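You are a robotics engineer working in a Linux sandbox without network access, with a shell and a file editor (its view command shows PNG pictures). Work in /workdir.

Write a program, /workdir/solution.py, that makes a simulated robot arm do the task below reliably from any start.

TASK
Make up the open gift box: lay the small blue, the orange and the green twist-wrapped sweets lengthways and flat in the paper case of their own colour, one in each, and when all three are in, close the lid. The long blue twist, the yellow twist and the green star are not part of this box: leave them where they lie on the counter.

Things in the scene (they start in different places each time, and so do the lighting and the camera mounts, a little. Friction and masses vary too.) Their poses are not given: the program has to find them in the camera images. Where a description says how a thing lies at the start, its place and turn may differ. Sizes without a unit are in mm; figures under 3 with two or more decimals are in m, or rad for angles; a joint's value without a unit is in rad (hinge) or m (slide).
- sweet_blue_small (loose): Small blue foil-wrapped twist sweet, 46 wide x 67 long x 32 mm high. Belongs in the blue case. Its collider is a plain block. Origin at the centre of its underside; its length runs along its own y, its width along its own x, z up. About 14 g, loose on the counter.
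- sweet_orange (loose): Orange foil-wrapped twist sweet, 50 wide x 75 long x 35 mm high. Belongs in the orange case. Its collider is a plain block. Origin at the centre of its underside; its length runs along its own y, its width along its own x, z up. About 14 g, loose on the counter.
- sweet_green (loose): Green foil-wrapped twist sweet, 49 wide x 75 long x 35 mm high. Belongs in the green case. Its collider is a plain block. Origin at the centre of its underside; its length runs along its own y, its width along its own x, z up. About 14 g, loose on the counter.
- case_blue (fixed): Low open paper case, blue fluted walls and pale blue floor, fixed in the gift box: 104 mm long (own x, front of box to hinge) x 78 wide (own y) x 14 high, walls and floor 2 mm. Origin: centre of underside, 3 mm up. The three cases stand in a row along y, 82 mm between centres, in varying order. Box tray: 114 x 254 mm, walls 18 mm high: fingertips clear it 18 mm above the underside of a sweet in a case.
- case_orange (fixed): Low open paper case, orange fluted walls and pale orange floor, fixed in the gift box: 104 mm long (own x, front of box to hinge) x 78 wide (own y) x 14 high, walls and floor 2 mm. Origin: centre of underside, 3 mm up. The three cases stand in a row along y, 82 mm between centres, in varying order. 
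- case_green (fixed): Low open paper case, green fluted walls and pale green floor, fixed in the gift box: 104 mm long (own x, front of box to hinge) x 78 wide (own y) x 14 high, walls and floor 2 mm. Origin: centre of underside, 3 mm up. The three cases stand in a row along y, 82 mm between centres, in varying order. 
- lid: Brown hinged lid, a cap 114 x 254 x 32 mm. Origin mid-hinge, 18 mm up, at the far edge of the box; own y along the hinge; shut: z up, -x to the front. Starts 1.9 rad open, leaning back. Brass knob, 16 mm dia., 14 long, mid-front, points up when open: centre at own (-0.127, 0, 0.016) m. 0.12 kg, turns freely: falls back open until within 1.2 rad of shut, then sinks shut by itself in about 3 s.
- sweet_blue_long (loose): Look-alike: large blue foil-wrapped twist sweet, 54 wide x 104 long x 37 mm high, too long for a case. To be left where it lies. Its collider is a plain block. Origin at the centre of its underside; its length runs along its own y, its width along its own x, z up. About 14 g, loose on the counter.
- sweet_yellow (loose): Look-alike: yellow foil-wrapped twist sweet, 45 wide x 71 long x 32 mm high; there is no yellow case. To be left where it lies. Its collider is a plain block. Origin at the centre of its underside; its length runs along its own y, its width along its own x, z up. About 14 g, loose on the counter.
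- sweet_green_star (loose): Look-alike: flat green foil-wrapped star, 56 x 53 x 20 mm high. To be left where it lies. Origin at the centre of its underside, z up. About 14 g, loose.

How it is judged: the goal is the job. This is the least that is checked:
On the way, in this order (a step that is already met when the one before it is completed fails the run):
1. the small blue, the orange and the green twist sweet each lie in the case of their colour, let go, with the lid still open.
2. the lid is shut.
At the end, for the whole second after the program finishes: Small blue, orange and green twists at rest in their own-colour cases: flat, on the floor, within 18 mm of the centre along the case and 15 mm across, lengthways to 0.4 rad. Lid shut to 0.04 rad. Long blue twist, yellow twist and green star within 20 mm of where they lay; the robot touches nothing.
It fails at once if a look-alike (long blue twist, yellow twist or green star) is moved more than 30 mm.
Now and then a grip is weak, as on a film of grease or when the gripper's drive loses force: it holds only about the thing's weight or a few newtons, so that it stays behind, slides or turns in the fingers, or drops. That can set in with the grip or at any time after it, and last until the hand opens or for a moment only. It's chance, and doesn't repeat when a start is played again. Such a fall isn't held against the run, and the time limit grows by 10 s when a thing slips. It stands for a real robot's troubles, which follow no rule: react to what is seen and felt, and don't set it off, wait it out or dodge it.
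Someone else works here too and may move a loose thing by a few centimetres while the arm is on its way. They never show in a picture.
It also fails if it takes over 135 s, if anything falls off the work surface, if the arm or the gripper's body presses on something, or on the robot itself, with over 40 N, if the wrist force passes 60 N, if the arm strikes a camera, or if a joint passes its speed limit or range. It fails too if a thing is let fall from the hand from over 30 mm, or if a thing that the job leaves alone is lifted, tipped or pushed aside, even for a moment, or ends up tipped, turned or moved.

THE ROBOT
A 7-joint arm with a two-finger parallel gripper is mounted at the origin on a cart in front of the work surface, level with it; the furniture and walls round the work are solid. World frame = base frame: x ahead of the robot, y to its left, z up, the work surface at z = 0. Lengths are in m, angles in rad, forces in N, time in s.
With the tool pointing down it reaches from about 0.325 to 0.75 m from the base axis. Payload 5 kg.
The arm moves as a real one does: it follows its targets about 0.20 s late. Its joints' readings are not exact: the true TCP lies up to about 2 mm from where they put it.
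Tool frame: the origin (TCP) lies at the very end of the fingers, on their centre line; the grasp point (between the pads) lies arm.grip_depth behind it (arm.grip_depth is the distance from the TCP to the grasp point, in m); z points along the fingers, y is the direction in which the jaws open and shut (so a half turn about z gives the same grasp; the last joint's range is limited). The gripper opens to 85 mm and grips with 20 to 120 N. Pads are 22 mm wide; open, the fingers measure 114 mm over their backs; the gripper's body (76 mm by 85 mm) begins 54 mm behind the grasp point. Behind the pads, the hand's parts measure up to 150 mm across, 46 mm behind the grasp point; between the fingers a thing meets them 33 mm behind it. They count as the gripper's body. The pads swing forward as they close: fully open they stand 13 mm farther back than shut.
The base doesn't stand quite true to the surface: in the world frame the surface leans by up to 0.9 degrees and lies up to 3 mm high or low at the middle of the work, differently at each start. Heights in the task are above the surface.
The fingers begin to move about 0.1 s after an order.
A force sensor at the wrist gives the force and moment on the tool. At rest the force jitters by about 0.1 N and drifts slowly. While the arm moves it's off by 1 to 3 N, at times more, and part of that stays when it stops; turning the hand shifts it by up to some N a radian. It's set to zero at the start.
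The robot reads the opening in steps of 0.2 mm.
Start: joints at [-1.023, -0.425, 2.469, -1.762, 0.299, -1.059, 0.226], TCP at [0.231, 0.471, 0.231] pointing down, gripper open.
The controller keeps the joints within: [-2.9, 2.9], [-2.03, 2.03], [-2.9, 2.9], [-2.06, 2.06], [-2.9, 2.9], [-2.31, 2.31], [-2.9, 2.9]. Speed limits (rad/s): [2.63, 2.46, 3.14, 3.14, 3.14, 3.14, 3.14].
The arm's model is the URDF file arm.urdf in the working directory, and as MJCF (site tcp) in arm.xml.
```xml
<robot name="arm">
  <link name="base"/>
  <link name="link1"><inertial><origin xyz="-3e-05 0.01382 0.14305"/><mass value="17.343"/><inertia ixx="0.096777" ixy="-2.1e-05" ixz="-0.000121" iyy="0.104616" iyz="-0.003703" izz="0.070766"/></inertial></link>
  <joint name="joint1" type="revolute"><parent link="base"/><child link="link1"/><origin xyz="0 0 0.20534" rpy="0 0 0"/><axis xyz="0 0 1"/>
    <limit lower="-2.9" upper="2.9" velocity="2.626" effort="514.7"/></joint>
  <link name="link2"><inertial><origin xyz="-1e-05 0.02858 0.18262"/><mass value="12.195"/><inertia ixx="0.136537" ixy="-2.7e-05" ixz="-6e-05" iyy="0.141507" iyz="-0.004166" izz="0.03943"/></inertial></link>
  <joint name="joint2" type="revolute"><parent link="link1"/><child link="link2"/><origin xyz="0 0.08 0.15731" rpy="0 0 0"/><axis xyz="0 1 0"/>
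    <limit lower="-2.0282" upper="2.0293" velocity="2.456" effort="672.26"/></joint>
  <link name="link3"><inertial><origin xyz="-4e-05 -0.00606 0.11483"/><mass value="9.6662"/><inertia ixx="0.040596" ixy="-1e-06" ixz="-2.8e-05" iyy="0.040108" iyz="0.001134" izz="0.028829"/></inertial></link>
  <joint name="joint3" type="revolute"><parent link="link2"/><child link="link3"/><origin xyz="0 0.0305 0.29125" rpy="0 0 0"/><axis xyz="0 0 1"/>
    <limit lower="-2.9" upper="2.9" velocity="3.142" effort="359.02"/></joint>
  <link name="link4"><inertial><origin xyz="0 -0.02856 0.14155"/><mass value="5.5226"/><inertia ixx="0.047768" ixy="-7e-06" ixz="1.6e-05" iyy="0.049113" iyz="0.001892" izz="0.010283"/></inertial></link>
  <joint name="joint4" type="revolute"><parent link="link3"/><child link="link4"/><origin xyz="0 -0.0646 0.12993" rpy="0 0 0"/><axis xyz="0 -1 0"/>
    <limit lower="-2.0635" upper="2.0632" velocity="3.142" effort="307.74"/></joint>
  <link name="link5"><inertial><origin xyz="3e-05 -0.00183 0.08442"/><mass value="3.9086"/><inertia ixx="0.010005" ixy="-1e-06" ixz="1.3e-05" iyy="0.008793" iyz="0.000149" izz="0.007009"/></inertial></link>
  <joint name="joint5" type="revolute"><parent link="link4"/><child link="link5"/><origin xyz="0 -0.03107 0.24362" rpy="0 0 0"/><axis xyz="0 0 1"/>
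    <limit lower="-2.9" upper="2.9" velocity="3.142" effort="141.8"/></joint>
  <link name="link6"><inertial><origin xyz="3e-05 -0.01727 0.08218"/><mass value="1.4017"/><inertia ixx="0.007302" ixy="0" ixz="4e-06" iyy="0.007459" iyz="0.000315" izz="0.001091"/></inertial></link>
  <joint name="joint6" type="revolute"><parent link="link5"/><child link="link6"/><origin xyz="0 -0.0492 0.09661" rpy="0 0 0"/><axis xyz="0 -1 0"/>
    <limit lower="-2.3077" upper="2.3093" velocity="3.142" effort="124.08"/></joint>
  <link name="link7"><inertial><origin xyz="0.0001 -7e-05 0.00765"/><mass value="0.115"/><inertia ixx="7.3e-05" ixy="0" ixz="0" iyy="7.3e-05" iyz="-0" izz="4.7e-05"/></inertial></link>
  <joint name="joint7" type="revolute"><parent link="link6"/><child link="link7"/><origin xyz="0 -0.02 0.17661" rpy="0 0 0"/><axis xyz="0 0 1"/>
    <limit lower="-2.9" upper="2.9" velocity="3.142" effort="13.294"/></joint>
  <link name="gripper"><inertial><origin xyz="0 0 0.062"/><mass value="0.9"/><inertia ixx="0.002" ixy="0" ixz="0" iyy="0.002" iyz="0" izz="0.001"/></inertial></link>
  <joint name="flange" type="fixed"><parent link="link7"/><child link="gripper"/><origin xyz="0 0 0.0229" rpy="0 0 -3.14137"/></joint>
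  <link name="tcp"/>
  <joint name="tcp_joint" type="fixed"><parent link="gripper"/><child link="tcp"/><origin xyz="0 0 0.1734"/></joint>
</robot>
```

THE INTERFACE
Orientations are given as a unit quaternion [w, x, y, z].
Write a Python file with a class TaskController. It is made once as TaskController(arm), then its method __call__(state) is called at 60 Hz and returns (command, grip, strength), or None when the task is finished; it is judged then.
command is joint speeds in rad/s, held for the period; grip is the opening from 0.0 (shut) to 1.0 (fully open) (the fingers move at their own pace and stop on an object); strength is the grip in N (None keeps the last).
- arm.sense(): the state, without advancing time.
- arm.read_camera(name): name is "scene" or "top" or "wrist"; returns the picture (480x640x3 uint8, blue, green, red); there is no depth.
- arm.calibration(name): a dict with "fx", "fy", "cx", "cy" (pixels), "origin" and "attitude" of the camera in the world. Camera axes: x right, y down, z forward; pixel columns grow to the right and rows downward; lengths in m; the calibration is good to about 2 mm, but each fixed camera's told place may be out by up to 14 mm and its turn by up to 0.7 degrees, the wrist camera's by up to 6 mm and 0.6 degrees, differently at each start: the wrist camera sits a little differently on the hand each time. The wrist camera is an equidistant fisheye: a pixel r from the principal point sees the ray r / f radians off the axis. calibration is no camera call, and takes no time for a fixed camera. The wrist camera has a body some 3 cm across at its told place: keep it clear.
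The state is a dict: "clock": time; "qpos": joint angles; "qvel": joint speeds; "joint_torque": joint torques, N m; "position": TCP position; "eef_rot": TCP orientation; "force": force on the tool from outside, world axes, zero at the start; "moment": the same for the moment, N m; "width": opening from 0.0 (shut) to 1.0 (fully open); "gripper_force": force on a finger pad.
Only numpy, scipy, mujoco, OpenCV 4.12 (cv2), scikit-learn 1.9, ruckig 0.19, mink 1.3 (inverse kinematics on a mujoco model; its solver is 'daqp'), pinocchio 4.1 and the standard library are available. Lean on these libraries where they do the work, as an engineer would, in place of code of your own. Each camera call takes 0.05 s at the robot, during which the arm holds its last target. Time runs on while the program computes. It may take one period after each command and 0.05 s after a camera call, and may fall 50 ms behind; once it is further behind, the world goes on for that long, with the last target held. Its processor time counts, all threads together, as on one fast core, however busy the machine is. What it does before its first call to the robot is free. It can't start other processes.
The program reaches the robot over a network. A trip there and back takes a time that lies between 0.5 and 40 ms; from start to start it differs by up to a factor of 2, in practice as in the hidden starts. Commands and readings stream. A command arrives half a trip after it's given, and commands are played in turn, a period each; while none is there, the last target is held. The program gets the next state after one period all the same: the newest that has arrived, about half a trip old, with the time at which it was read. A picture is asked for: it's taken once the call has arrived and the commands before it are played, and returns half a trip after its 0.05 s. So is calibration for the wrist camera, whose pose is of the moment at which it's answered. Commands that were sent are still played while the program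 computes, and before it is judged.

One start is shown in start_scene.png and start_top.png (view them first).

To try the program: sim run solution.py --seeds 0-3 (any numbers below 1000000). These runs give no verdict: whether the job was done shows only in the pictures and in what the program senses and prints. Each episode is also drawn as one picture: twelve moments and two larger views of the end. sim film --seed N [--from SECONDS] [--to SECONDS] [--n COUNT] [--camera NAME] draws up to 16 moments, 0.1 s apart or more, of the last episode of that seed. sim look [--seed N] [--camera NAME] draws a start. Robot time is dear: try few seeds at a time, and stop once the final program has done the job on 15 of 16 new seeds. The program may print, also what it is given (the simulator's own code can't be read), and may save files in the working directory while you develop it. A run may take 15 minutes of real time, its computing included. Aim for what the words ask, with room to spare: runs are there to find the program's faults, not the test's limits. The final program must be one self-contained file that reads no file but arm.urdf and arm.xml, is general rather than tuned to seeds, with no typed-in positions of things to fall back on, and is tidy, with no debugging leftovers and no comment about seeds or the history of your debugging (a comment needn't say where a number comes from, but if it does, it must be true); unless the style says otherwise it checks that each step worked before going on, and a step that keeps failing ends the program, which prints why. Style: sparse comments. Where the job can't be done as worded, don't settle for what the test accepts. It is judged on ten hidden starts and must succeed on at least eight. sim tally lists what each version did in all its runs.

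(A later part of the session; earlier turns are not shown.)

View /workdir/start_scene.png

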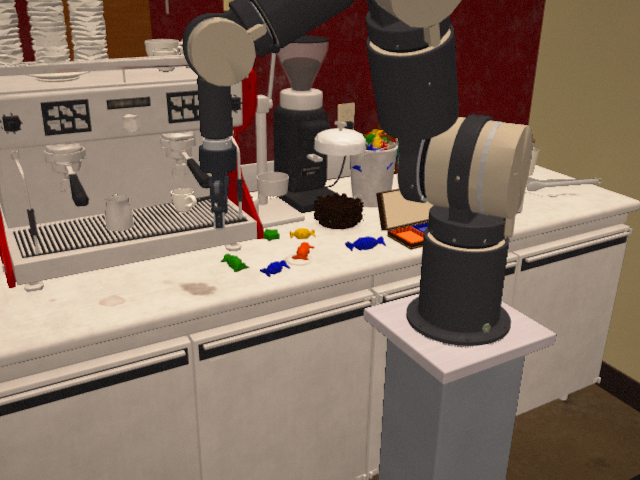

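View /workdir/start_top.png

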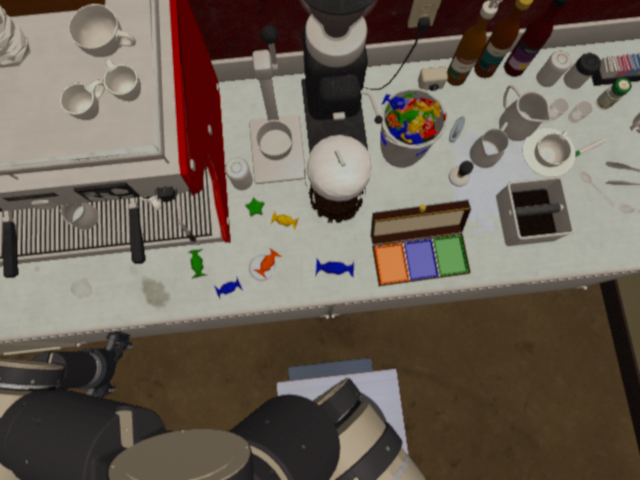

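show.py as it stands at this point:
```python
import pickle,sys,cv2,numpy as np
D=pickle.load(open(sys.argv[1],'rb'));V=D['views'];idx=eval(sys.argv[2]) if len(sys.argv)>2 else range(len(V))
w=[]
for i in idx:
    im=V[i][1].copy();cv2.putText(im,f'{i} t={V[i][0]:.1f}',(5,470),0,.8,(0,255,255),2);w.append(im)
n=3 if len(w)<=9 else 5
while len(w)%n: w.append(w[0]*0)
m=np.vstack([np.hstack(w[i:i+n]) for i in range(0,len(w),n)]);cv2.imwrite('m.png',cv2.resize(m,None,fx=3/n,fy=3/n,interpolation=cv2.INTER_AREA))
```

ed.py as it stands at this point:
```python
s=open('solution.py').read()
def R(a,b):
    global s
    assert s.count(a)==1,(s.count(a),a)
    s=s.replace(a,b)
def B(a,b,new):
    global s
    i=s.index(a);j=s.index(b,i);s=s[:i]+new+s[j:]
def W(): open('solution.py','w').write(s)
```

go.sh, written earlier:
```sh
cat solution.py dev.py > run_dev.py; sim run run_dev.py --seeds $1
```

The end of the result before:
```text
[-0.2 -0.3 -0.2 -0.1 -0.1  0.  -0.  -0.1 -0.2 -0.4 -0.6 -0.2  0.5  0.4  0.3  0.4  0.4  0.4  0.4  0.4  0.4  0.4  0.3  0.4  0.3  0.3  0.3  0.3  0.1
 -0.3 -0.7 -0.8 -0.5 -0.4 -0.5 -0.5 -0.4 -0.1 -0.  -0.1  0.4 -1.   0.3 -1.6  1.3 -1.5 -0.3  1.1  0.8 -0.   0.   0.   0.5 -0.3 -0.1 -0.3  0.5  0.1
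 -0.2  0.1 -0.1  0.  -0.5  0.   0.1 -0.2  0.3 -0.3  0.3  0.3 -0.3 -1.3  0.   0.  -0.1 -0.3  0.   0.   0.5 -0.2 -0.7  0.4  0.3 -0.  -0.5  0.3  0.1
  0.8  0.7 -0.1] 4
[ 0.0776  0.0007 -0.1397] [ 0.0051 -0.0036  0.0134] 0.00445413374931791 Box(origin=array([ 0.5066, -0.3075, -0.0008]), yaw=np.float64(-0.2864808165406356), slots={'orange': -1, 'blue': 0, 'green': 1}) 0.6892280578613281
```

```bash
cd /workdir; sh go.sh 0; python show.py d/r_0.2514* 'range(5,len(V))'
```

View /workdir/m.png

```text
seed 0: ran (64.42 s, 2.19 s of it while the program computed)
  peaks (forces smoothed over 0.04 s; joint_speed as a share of its limit): {'wrist_N': 21.06, 'joint_speed': 0.69}
  printed:
      10.8 s  surface [ 0.0034 -0.0009  0.0146] mount [ 0.0775  0.001  -0.1398] box [ 0.5068 -0.3074 -0.0015] -0.289 ['star', 'long blue', 'orange', 'green', 'blue', 'yellow']
    LOG d/r_0.2514_0.0266.pkl
      17.5 s  picked orange [ 0.422  -0.1058  0.019 ] -0.92 (2, 0.0, -0.45, 0, 0.016, 0.017) w 0.0490
      22.3 s  feel True planned 6 got 4.4 peak 22.3
       orange off [ 2.9 -0.3] yaw -0.02
      23.8 s  the orange sweet is in its case
      30.7 s  picked green [0.5201 0.086  0.0217] 1.32 (0, 0.15, -0.9, 0, 0.016, 0.017) w 0.0481
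      36.2 s  feel True planned 6 got 5.0 peak 12.7
       green off [1.6 0.4] yaw -0.02
      38.1 s  the green sweet is in its case
      45.1 s  picked blue [0.4158 0.3008 0.0234] -0.35 (2, 0.0, -0.9, 0, 0.016, 0.017) w 0.0454
      50.7 s  feel True planned 6 got 2.5 peak 26.8
       blue off [ 0.9 -0.2] yaw -0.04
      52.2 s  the blue sweet is in its case
       blue off [ 1.4 -0. ] yaw -0.03
       orange off [ 1.8 -0.4] yaw -0.02
       green off [3.  0.6] yaw -0.01
      57.0 s  lid: the hand met something
      59.9 s  lid: the hand met something
      62.8 s  lid: the hand met something
      62.8 s  giving up: the lid does not shut
seed 0 drawn, picture: /workdir/pics/film_8_0.png
1 run
```

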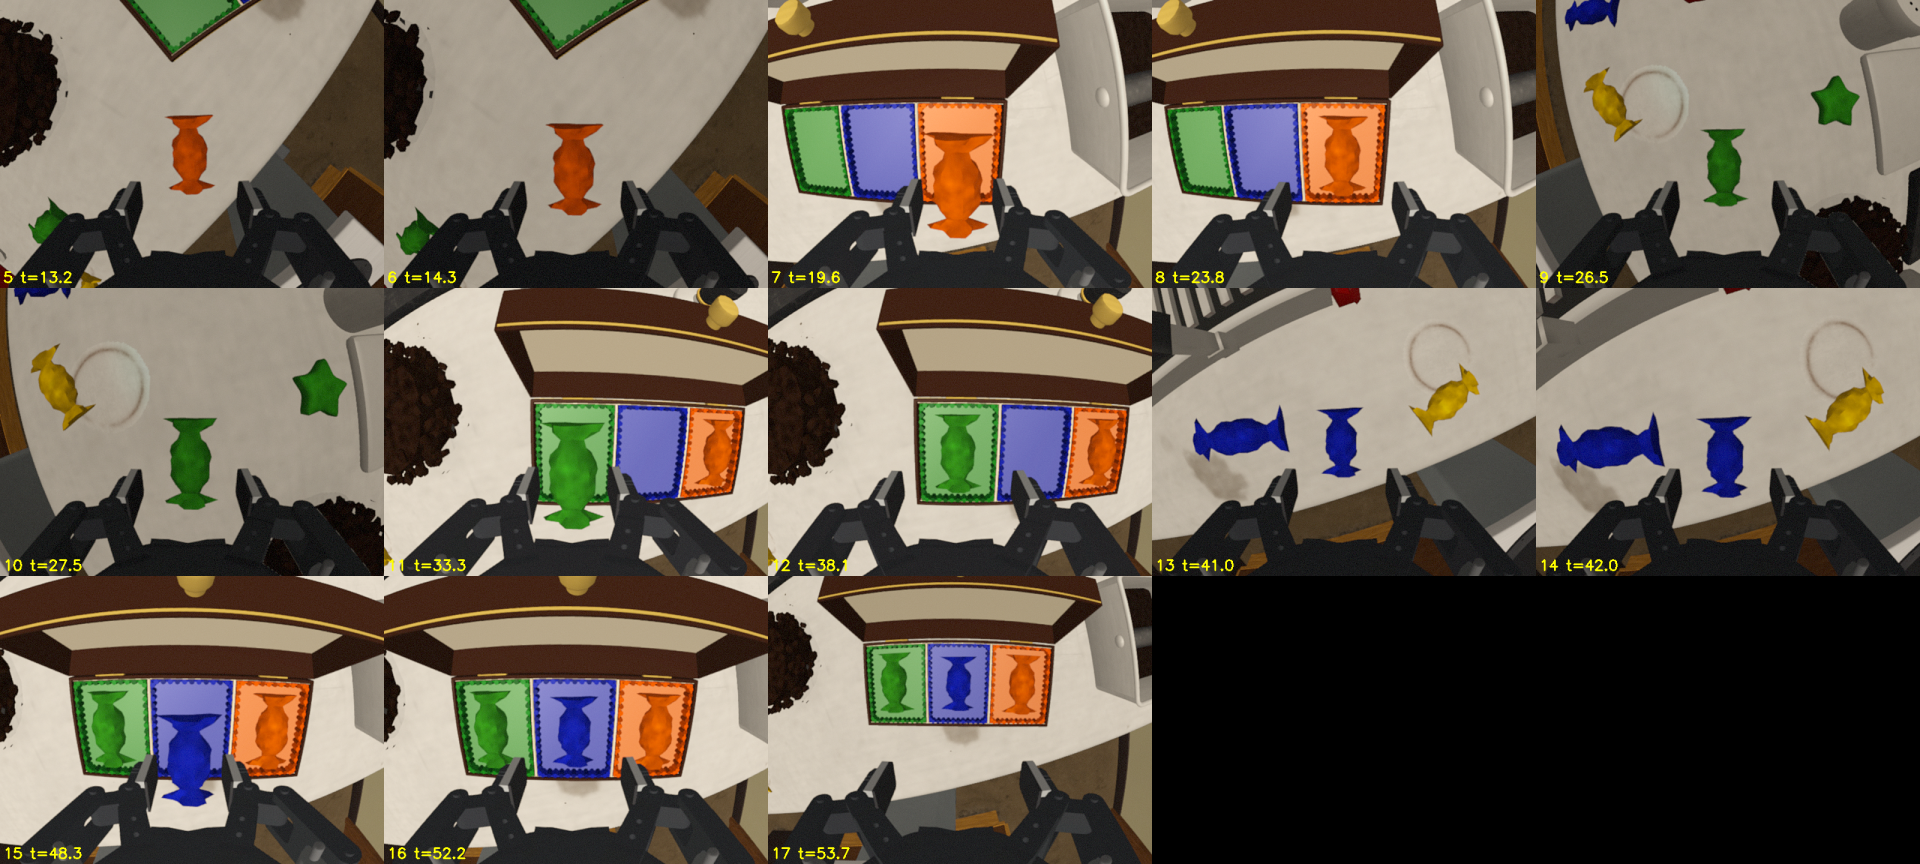

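```bash
cd /workdir; python -c "
import pickle,numpy as np,glob
np.set_printoptions(precision=3,suppress=True,linewidth=150)
L=pickle.load(open(glob.glob('d/r_0.2514*')[0],'rb'))['log']
print(L[(L[:,0]>55.5)&(L[:,0]<57.4)][::3]);print(L[(L[:,0]>49.8)&(L[:,0]<51.3)][::2,[0,3,4,5,6,7,8]])"; sim film --seed 0 --from 55.5 --to 57.5 --n 6 --camera top;  sim film --seed 0 --from 55.5 --to 57.5 --n 6 --camera wrist
```

```text
[[55.517  0.622 -0.45   0.149  1.005 -0.988  1.025  0.     0.     0.   ]
 [55.567  0.622 -0.45   0.143  1.077 -0.802 -0.653  0.     0.     0.   ]
 [55.617  0.621 -0.45   0.137  0.667 -0.938  0.488  0.     0.     0.   ]
 [55.667  0.621 -0.45   0.13   0.565 -1.027  0.357  0.     0.     0.   ]
 [55.717  0.621 -0.45   0.125  0.974 -0.936 -0.136  0.     0.     0.   ]
 [55.767  0.62  -0.45   0.119  0.512 -0.122 -0.253  0.     0.     0.   ]
 [55.817  0.62  -0.45   0.115  0.286 -0.07  -0.324  0.     0.     0.   ]
 [55.867  0.62  -0.45   0.111  0.204  0.183  0.06   0.     0.     0.   ]
 [55.917  0.62  -0.45   0.108  0.801 -0.583 -0.223  0.     0.     0.   ]
 [55.967  0.62  -0.45   0.105 -0.167 -0.722 -0.131  0.     0.     0.   ]
 [56.017  0.621 -0.45   0.103  0.666 -0.645  0.131  0.     0.     0.   ]
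 [56.067  0.621 -0.451  0.102  0.55  -0.772  0.271  0.     0.     0.   ]
 [56.117  0.621 -0.451  0.101  0.659 -0.607  0.186  0.     0.     0.   ]
 [56.167  0.621 -0.451  0.101  0.519 -0.454  0.042  0.     0.     0.   ]
 [56.217  0.621 -0.451  0.101  0.386 -0.604 -0.065  0.     0.     0.   ]
 [56.267  0.621 -0.451  0.101  0.589 -0.809 -0.039  0.     0.     0.   ]
 [56.317  0.621 -0.451  0.101  0.554 -0.552 -0.008  0.     0.     0.   ]
 [56.367  0.621 -0.451  0.101  0.86  -0.961  0.453  0.     0.     0.   ]
 [56.417  0.621 -0.451  0.101  0.615 -0.733  0.449  0.     0.     0.   ]
 [56.467  0.62  -0.451  0.1    0.545 -0.95   0.361  0.     0.     0.   ]
 [56.517  0.619 -0.451  0.1    0.917 -0.811  0.45   0.     0.     0.   ]
 [56.567  0.618 -0.45   0.099  1.176 -0.841  0.219  0.     0.     0.   ]
 [56.617  0.616 -0.45   0.099  1.001 -0.655  0.057  0.     0.     0.   ]
 [56.667  0.615 -0.449  0.099  0.97  -0.272 -0.004  0.     0.     0.   ]
 [56.717  0.613 -0.449  0.099  0.985 -0.786  0.379  0.     0.     0.   ]
 [56.767  0.611 -0.448  0.1    1.013 -1.081  0.612  0.     0.     0.   ]
 [56.817  0.609 -0.447  0.1    1.104 -1.337  0.085  0.     0.319  0.   ]
 [56.867  0.607 -0.447  0.101  4.921 -3.572  6.65  -0.     3.122  0.   ]
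 [56.917  0.606 -0.446  0.102  8.885 -5.183 12.718 -0.     5.598  0.   ]
 [56.967  0.604 -0.446  0.102  3.314 -1.303  4.009 -0.     1.736  0.   ]
 [57.017  0.602 -0.445  0.103  0.204 -1.038  2.062 -0.     1.145  0.   ]
 [57.125  0.605 -0.444  0.105  0.534 -0.367  0.631  0.     0.096  0.   ]
 [57.175  0.606 -0.445  0.104  1.446 -0.477  0.495  0.     0.182  0.   ]
 [57.225  0.607 -0.445  0.103  4.937 -0.643  5.223  0.     2.327  0.   ]
 [57.275  0.607 -0.445  0.102  4.222 -1.227  4.838 -0.     2.233  0.   ]
 [57.325  0.607 -0.446  0.101  1.497 -1.486  1.658  0.     0.953  0.   ]
 [57.375  0.609 -0.446  0.102 -0.604 -1.055 -1.008  0.     0.012  0.   ]]
[[49.808  0.024  0.734 -0.751  0.009  0.045 20.539]
 [49.842  0.024  0.516 -0.557 -0.146  0.045 20.54 ]
 [49.875  0.024  0.499 -0.558  0.054  0.045 20.539]
 [49.908  0.024  0.709 -0.537 -0.094  0.045 20.539]
 [49.942  0.024  0.561 -0.581  0.025  0.045 20.539]
 [49.975  0.024  0.546 -0.861  0.061  0.045 20.54 ]
 [50.008  0.024  0.634 -0.519  0.009  0.045 20.539]
 [50.042  0.024  0.704 -0.585  0.141  0.045 20.539]
 [50.075  0.024  0.742 -0.625 -0.138  0.045 20.54 ]
 [50.108  0.024  0.668 -0.675  0.064  0.045 20.539]
 [50.142  0.024  0.602 -0.531  0.183  0.045 20.539]
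 [50.175  0.024  0.657 -0.534 -0.018  0.045 20.539]
 [50.208  0.024  0.534 -0.439  0.259  0.045 20.539]
 [50.242  0.023  0.407 -0.446  0.127  0.045 20.54 ]
 [50.275  0.023  0.709 -0.493 -0.188  0.045 20.54 ]
 [50.308  0.023  0.587 -0.749 -0.203  0.045 20.539]
 [50.342  0.022  0.599 -0.444  0.085  0.045 20.54 ]
 [50.375  0.022  0.848 -0.548  0.002  0.045 20.54 ]
 [50.408  0.022  2.068  2.671 21.539  0.045 22.826]
 [50.442  0.022  2.872  2.508 22.464  0.045 23.004]
 [50.475  0.022  0.811  1.381 12.448  0.045 21.914]
 [50.508  0.022  0.361  0.897  8.678  0.045 21.48 ]
 [50.542  0.022  0.31   0.89   8.786  0.045 21.492]
 [50.575  0.022  0.278  0.921  8.955  0.045 21.494]
 [50.608  0.022  0.208  0.914  8.85   0.045 21.493]
 [50.642  0.022  0.306  1.068  8.632  0.045 21.493]
 [50.675  0.022  0.192  1.063  8.724  0.045 21.493]
 [50.708  0.022  0.147  0.881  8.815  0.045 21.492]
 [50.742  0.022  0.311  1.076  8.818  0.045 21.492]
 [50.775  0.022  0.157  0.743  8.847  0.045 21.492]
 [50.808  0.022  0.091  0.984  8.707  0.045 21.493]
 [50.842  0.022  0.345 -0.351  0.046  0.049  0.   ]
 [50.875  0.022  0.223 -0.209  0.181  0.054  0.   ]
 [50.908  0.022  0.657 -0.554  0.368  0.057  0.   ]
 [50.942  0.022  0.499 -0.52   0.158  0.058  0.   ]
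 [50.975  0.022  0.543 -0.375 -0.063  0.058  0.   ]
 [51.008  0.022  0.604 -0.465  0.28   0.058  0.   ]
 [51.042  0.022  0.648 -0.54   0.057  0.058  0.   ]
 [51.075  0.022  0.666 -0.469  0.134  0.058  0.   ]
 [51.108  0.022  0.629 -0.596 -0.     0.058  0.   ]
 [51.142  0.022  0.337 -0.317  0.052  0.058  0.   ]
 [51.175  0.022  0.503 -0.483 -0.097  0.058  0.   ]
 [51.208  0.022  0.575 -0.654  0.231  0.058  0.   ]
 [51.242  0.022  0.401 -0.426  0.295  0.058  0.   ]
 [51.275  0.022  0.547 -0.482  0.232  0.058  0.   ]]
picture: /workdir/pics/part_0_0.png
picture: /workdir/pics/part_1_0.png
```

```bash
cd /workdir; cat >> an5.py <<'E'
D=pickle.load(open(glob.glob('d/r_0.2514*')[0],'rb'));v=D['views'][4];w=View(v[1],D['lens'],v[2]).mounted(D['mount'])
p4=('wrist',v[1],dict(D['lens'],origin=w.origin,attitude=Rotation.from_matrix(w.rot).as_quat(scalar_first=True)))
print('tamper',T3((V[4],506,137),(p4,121,57)),T3((V[4],506,137),(p4,121,57),(T[0],486,191)),'base',pl(p4,158,68,2,.01))
E
python an5.py | tail -1
python - <<'E'
from ed import *
B('    def push_lid(','    def lid_angle(','''    def push_lid(self):
        """Draws the lid forward with shut fingers, past where it sinks by itself.

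        The fingers follow the arc of its top edge; sliding along the edge would jam it.
        """
        edge = np.array([self.box.on_lid([-2 * TRAY_HALF[0], 0, LID_THICK], angle)
                         for angle in np.linspace(LID_OPEN + 0.11, LID_RELEASE, 9)])
        self.gap = 0.0
        self.planner.set_scene(self.surface, self.box, self.sweets)
        self.planner.set_hand(0.0)
        options = []
        for side, yaw, lean, (rank, swivel) in itertools.product(
                (-0.04, 0.04, -0.07, 0.07, -0.105, 0.105), (0, np.pi), (0, 0.2, 0.4),
                enumerate(SWIVELS[:3])):
            turn = rot("yz", [-lean, self.box.yaw])
            pos = edge[0] + turn @ [PAD_HALF, side, -0.013]
            options.append((0.3 * rank + 5 * abs(side) + 2 * lean, (pos, turn @ hand_down(yaw), swivel)))
        above, beyond = 0.065 * UP, edge[-1] - edge[0] + 0.05 * UP

        def judge(pos, turn, swivel):
            verdict = self.planner.station(pos, turn, swivel, above / 2, above, beyond)
            return verdict and (verdict[0] + 0.2 * abs(verdict[1][6] - self.target[6]), verdict[1])

        q = self.planner.best(options, judge)
        if q is None:
            raise Retry("there is no room behind the lid")
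        pos, turn = self.planner.pose(q)
        yield from self.travel(self.planner.solve(q, pos + above, turn))
        yield from self.line(pos, 0.08)
        yield from self.settle()
        yield from self.follow(self.planner.through(self.target, pos + edge[1:] - edge[0]), 0.05)
        yield from self.settle()
        yield from self.line(pos + beyond, 0.1)

''')
B('    def line(self, q, goal):','    def sweep(','''    def through(self, q, points):
        """Knots that take the tool through the points without turning it."""
        turn = self.pose(q)[1]
        knots = [q]
        for pos in points:
            knots.append(self.solve(knots[-1], pos, turn))
            if knots[-1] is None:
                raise Retry("a move is out of reach")
        return knots

    def line(self, q, goal):
        return self.through(q, np.linspace(self.pose(q)[0], goal, 5)[1:])

''')
R("LID_RELEASE, LID_THICK = 1.9, 0.95","LID_RELEASE, LID_THICK = 1.9, 1.0")
R("0.005 * DT / depth","0.0035 * DT / depth")
R('''                yield from self.yield_to_contact()
                return True''','''                yield from self.yield_to_contact(0.0006 * (start - end) / depth)
                return True''')
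R('''    def yield_to_contact(self):
        measured = self.state["qpos"]
        for _ in range(6):
            yield measured
''','''    def yield_to_contact(self, back=0.0):
        """Drops the target's lead over the arm, which is what presses."""
        target = self.state["qpos"] + back
        for _ in range(6):
            yield target
''')
R("pos + turn @ grasp.inside(), 0.006","pos + turn @ grasp.inside(), 0.007")
W()
E
sh go.sh 1; python show.py d/r_0.2574* 'range(len(V)-9,len(V))'
```

View /workdir/m.png

```text
seed 1: ran (84.89 s, 10.18 s of it while the program computed)
  peaks (forces smoothed over 0.04 s; joint_speed as a share of its limit): {'wrist_N': 13.84, 'joint_speed': 0.67}
  printed:
      10.3 s  surface [ 0.0026 -0.0022  0.0109] mount [ 0.0768  0.0075 -0.1405] box [ 0.4721 -0.215  -0.0008] 0.257 ['star', 'green', 'yellow', 'orange', 'long blue', 'blue']
    LOG d/r_0.2574_0.0312.pkl
      16.6 s  orange sweet: the hand met something
      20.0 s  feel True planned 7 got 7.9 peak 15.9
      28.6 s  picked orange [0.4232 0.0347 0.0195] 0.28 (2, 0.0, -0.9, 0, 0.016, 0.017) w 0.0490
      34.0 s  feel True planned 7 got 6.1 peak 2.7
      35.9 s  orange sweet: it is not seen where it was put
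       orange off [ 2.7 -0.8] yaw -0.01
      40.3 s  the orange sweet is in its case
      46.9 s  picked blue [0.528  0.0719 0.0182] -0.90 (0, 0.0, -0.45, 0, 0.016, 0.017) w 0.0454
      51.9 s  feel True planned 7 got 2.1 peak 12.5
       blue off [0.5 0.7] yaw -0.02
      53.4 s  the blue sweet is in its case
      57.0 s  green sweet: it is not where it was seen
      63.1 s  green sweet: it is not where it was seen
      69.5 s  green sweet: it is not where it was seen
      75.9 s  green sweet: it is not where it was seen
      82.2 s  green sweet: it is not where it was seen
      83.3 s  giving up: the green sweet was not packed in 5 tries
seed 1 drawn, picture: /workdir/pics/film_9_1.png
1 run
Traceback (most recent call last):
  File "/workdir/an5.py", line 1, in <module>
    exec(open('t1.py').read().replace("sorted(glob.glob('L/top*'))","[]").replace('print(','(lambda *a:0)('))
    ~~~~^^^^^^^^^^^^^^^^^^^^^^^^^^^^^^^^^^^^^^^^^^^^^^^^^^^^^^^^^^^^^^^^^^^^^^^^^^^^^^^^^^^^^^^^^^^^^^^^^^^^^
  File "<string>", line 20, in <module>
  File "/workdir/solution.py", line 345, in adjust
    rays, sides = pads
    ^^^^^^^^^^^
TypeError: cannot unpack non-iterable Box object
```

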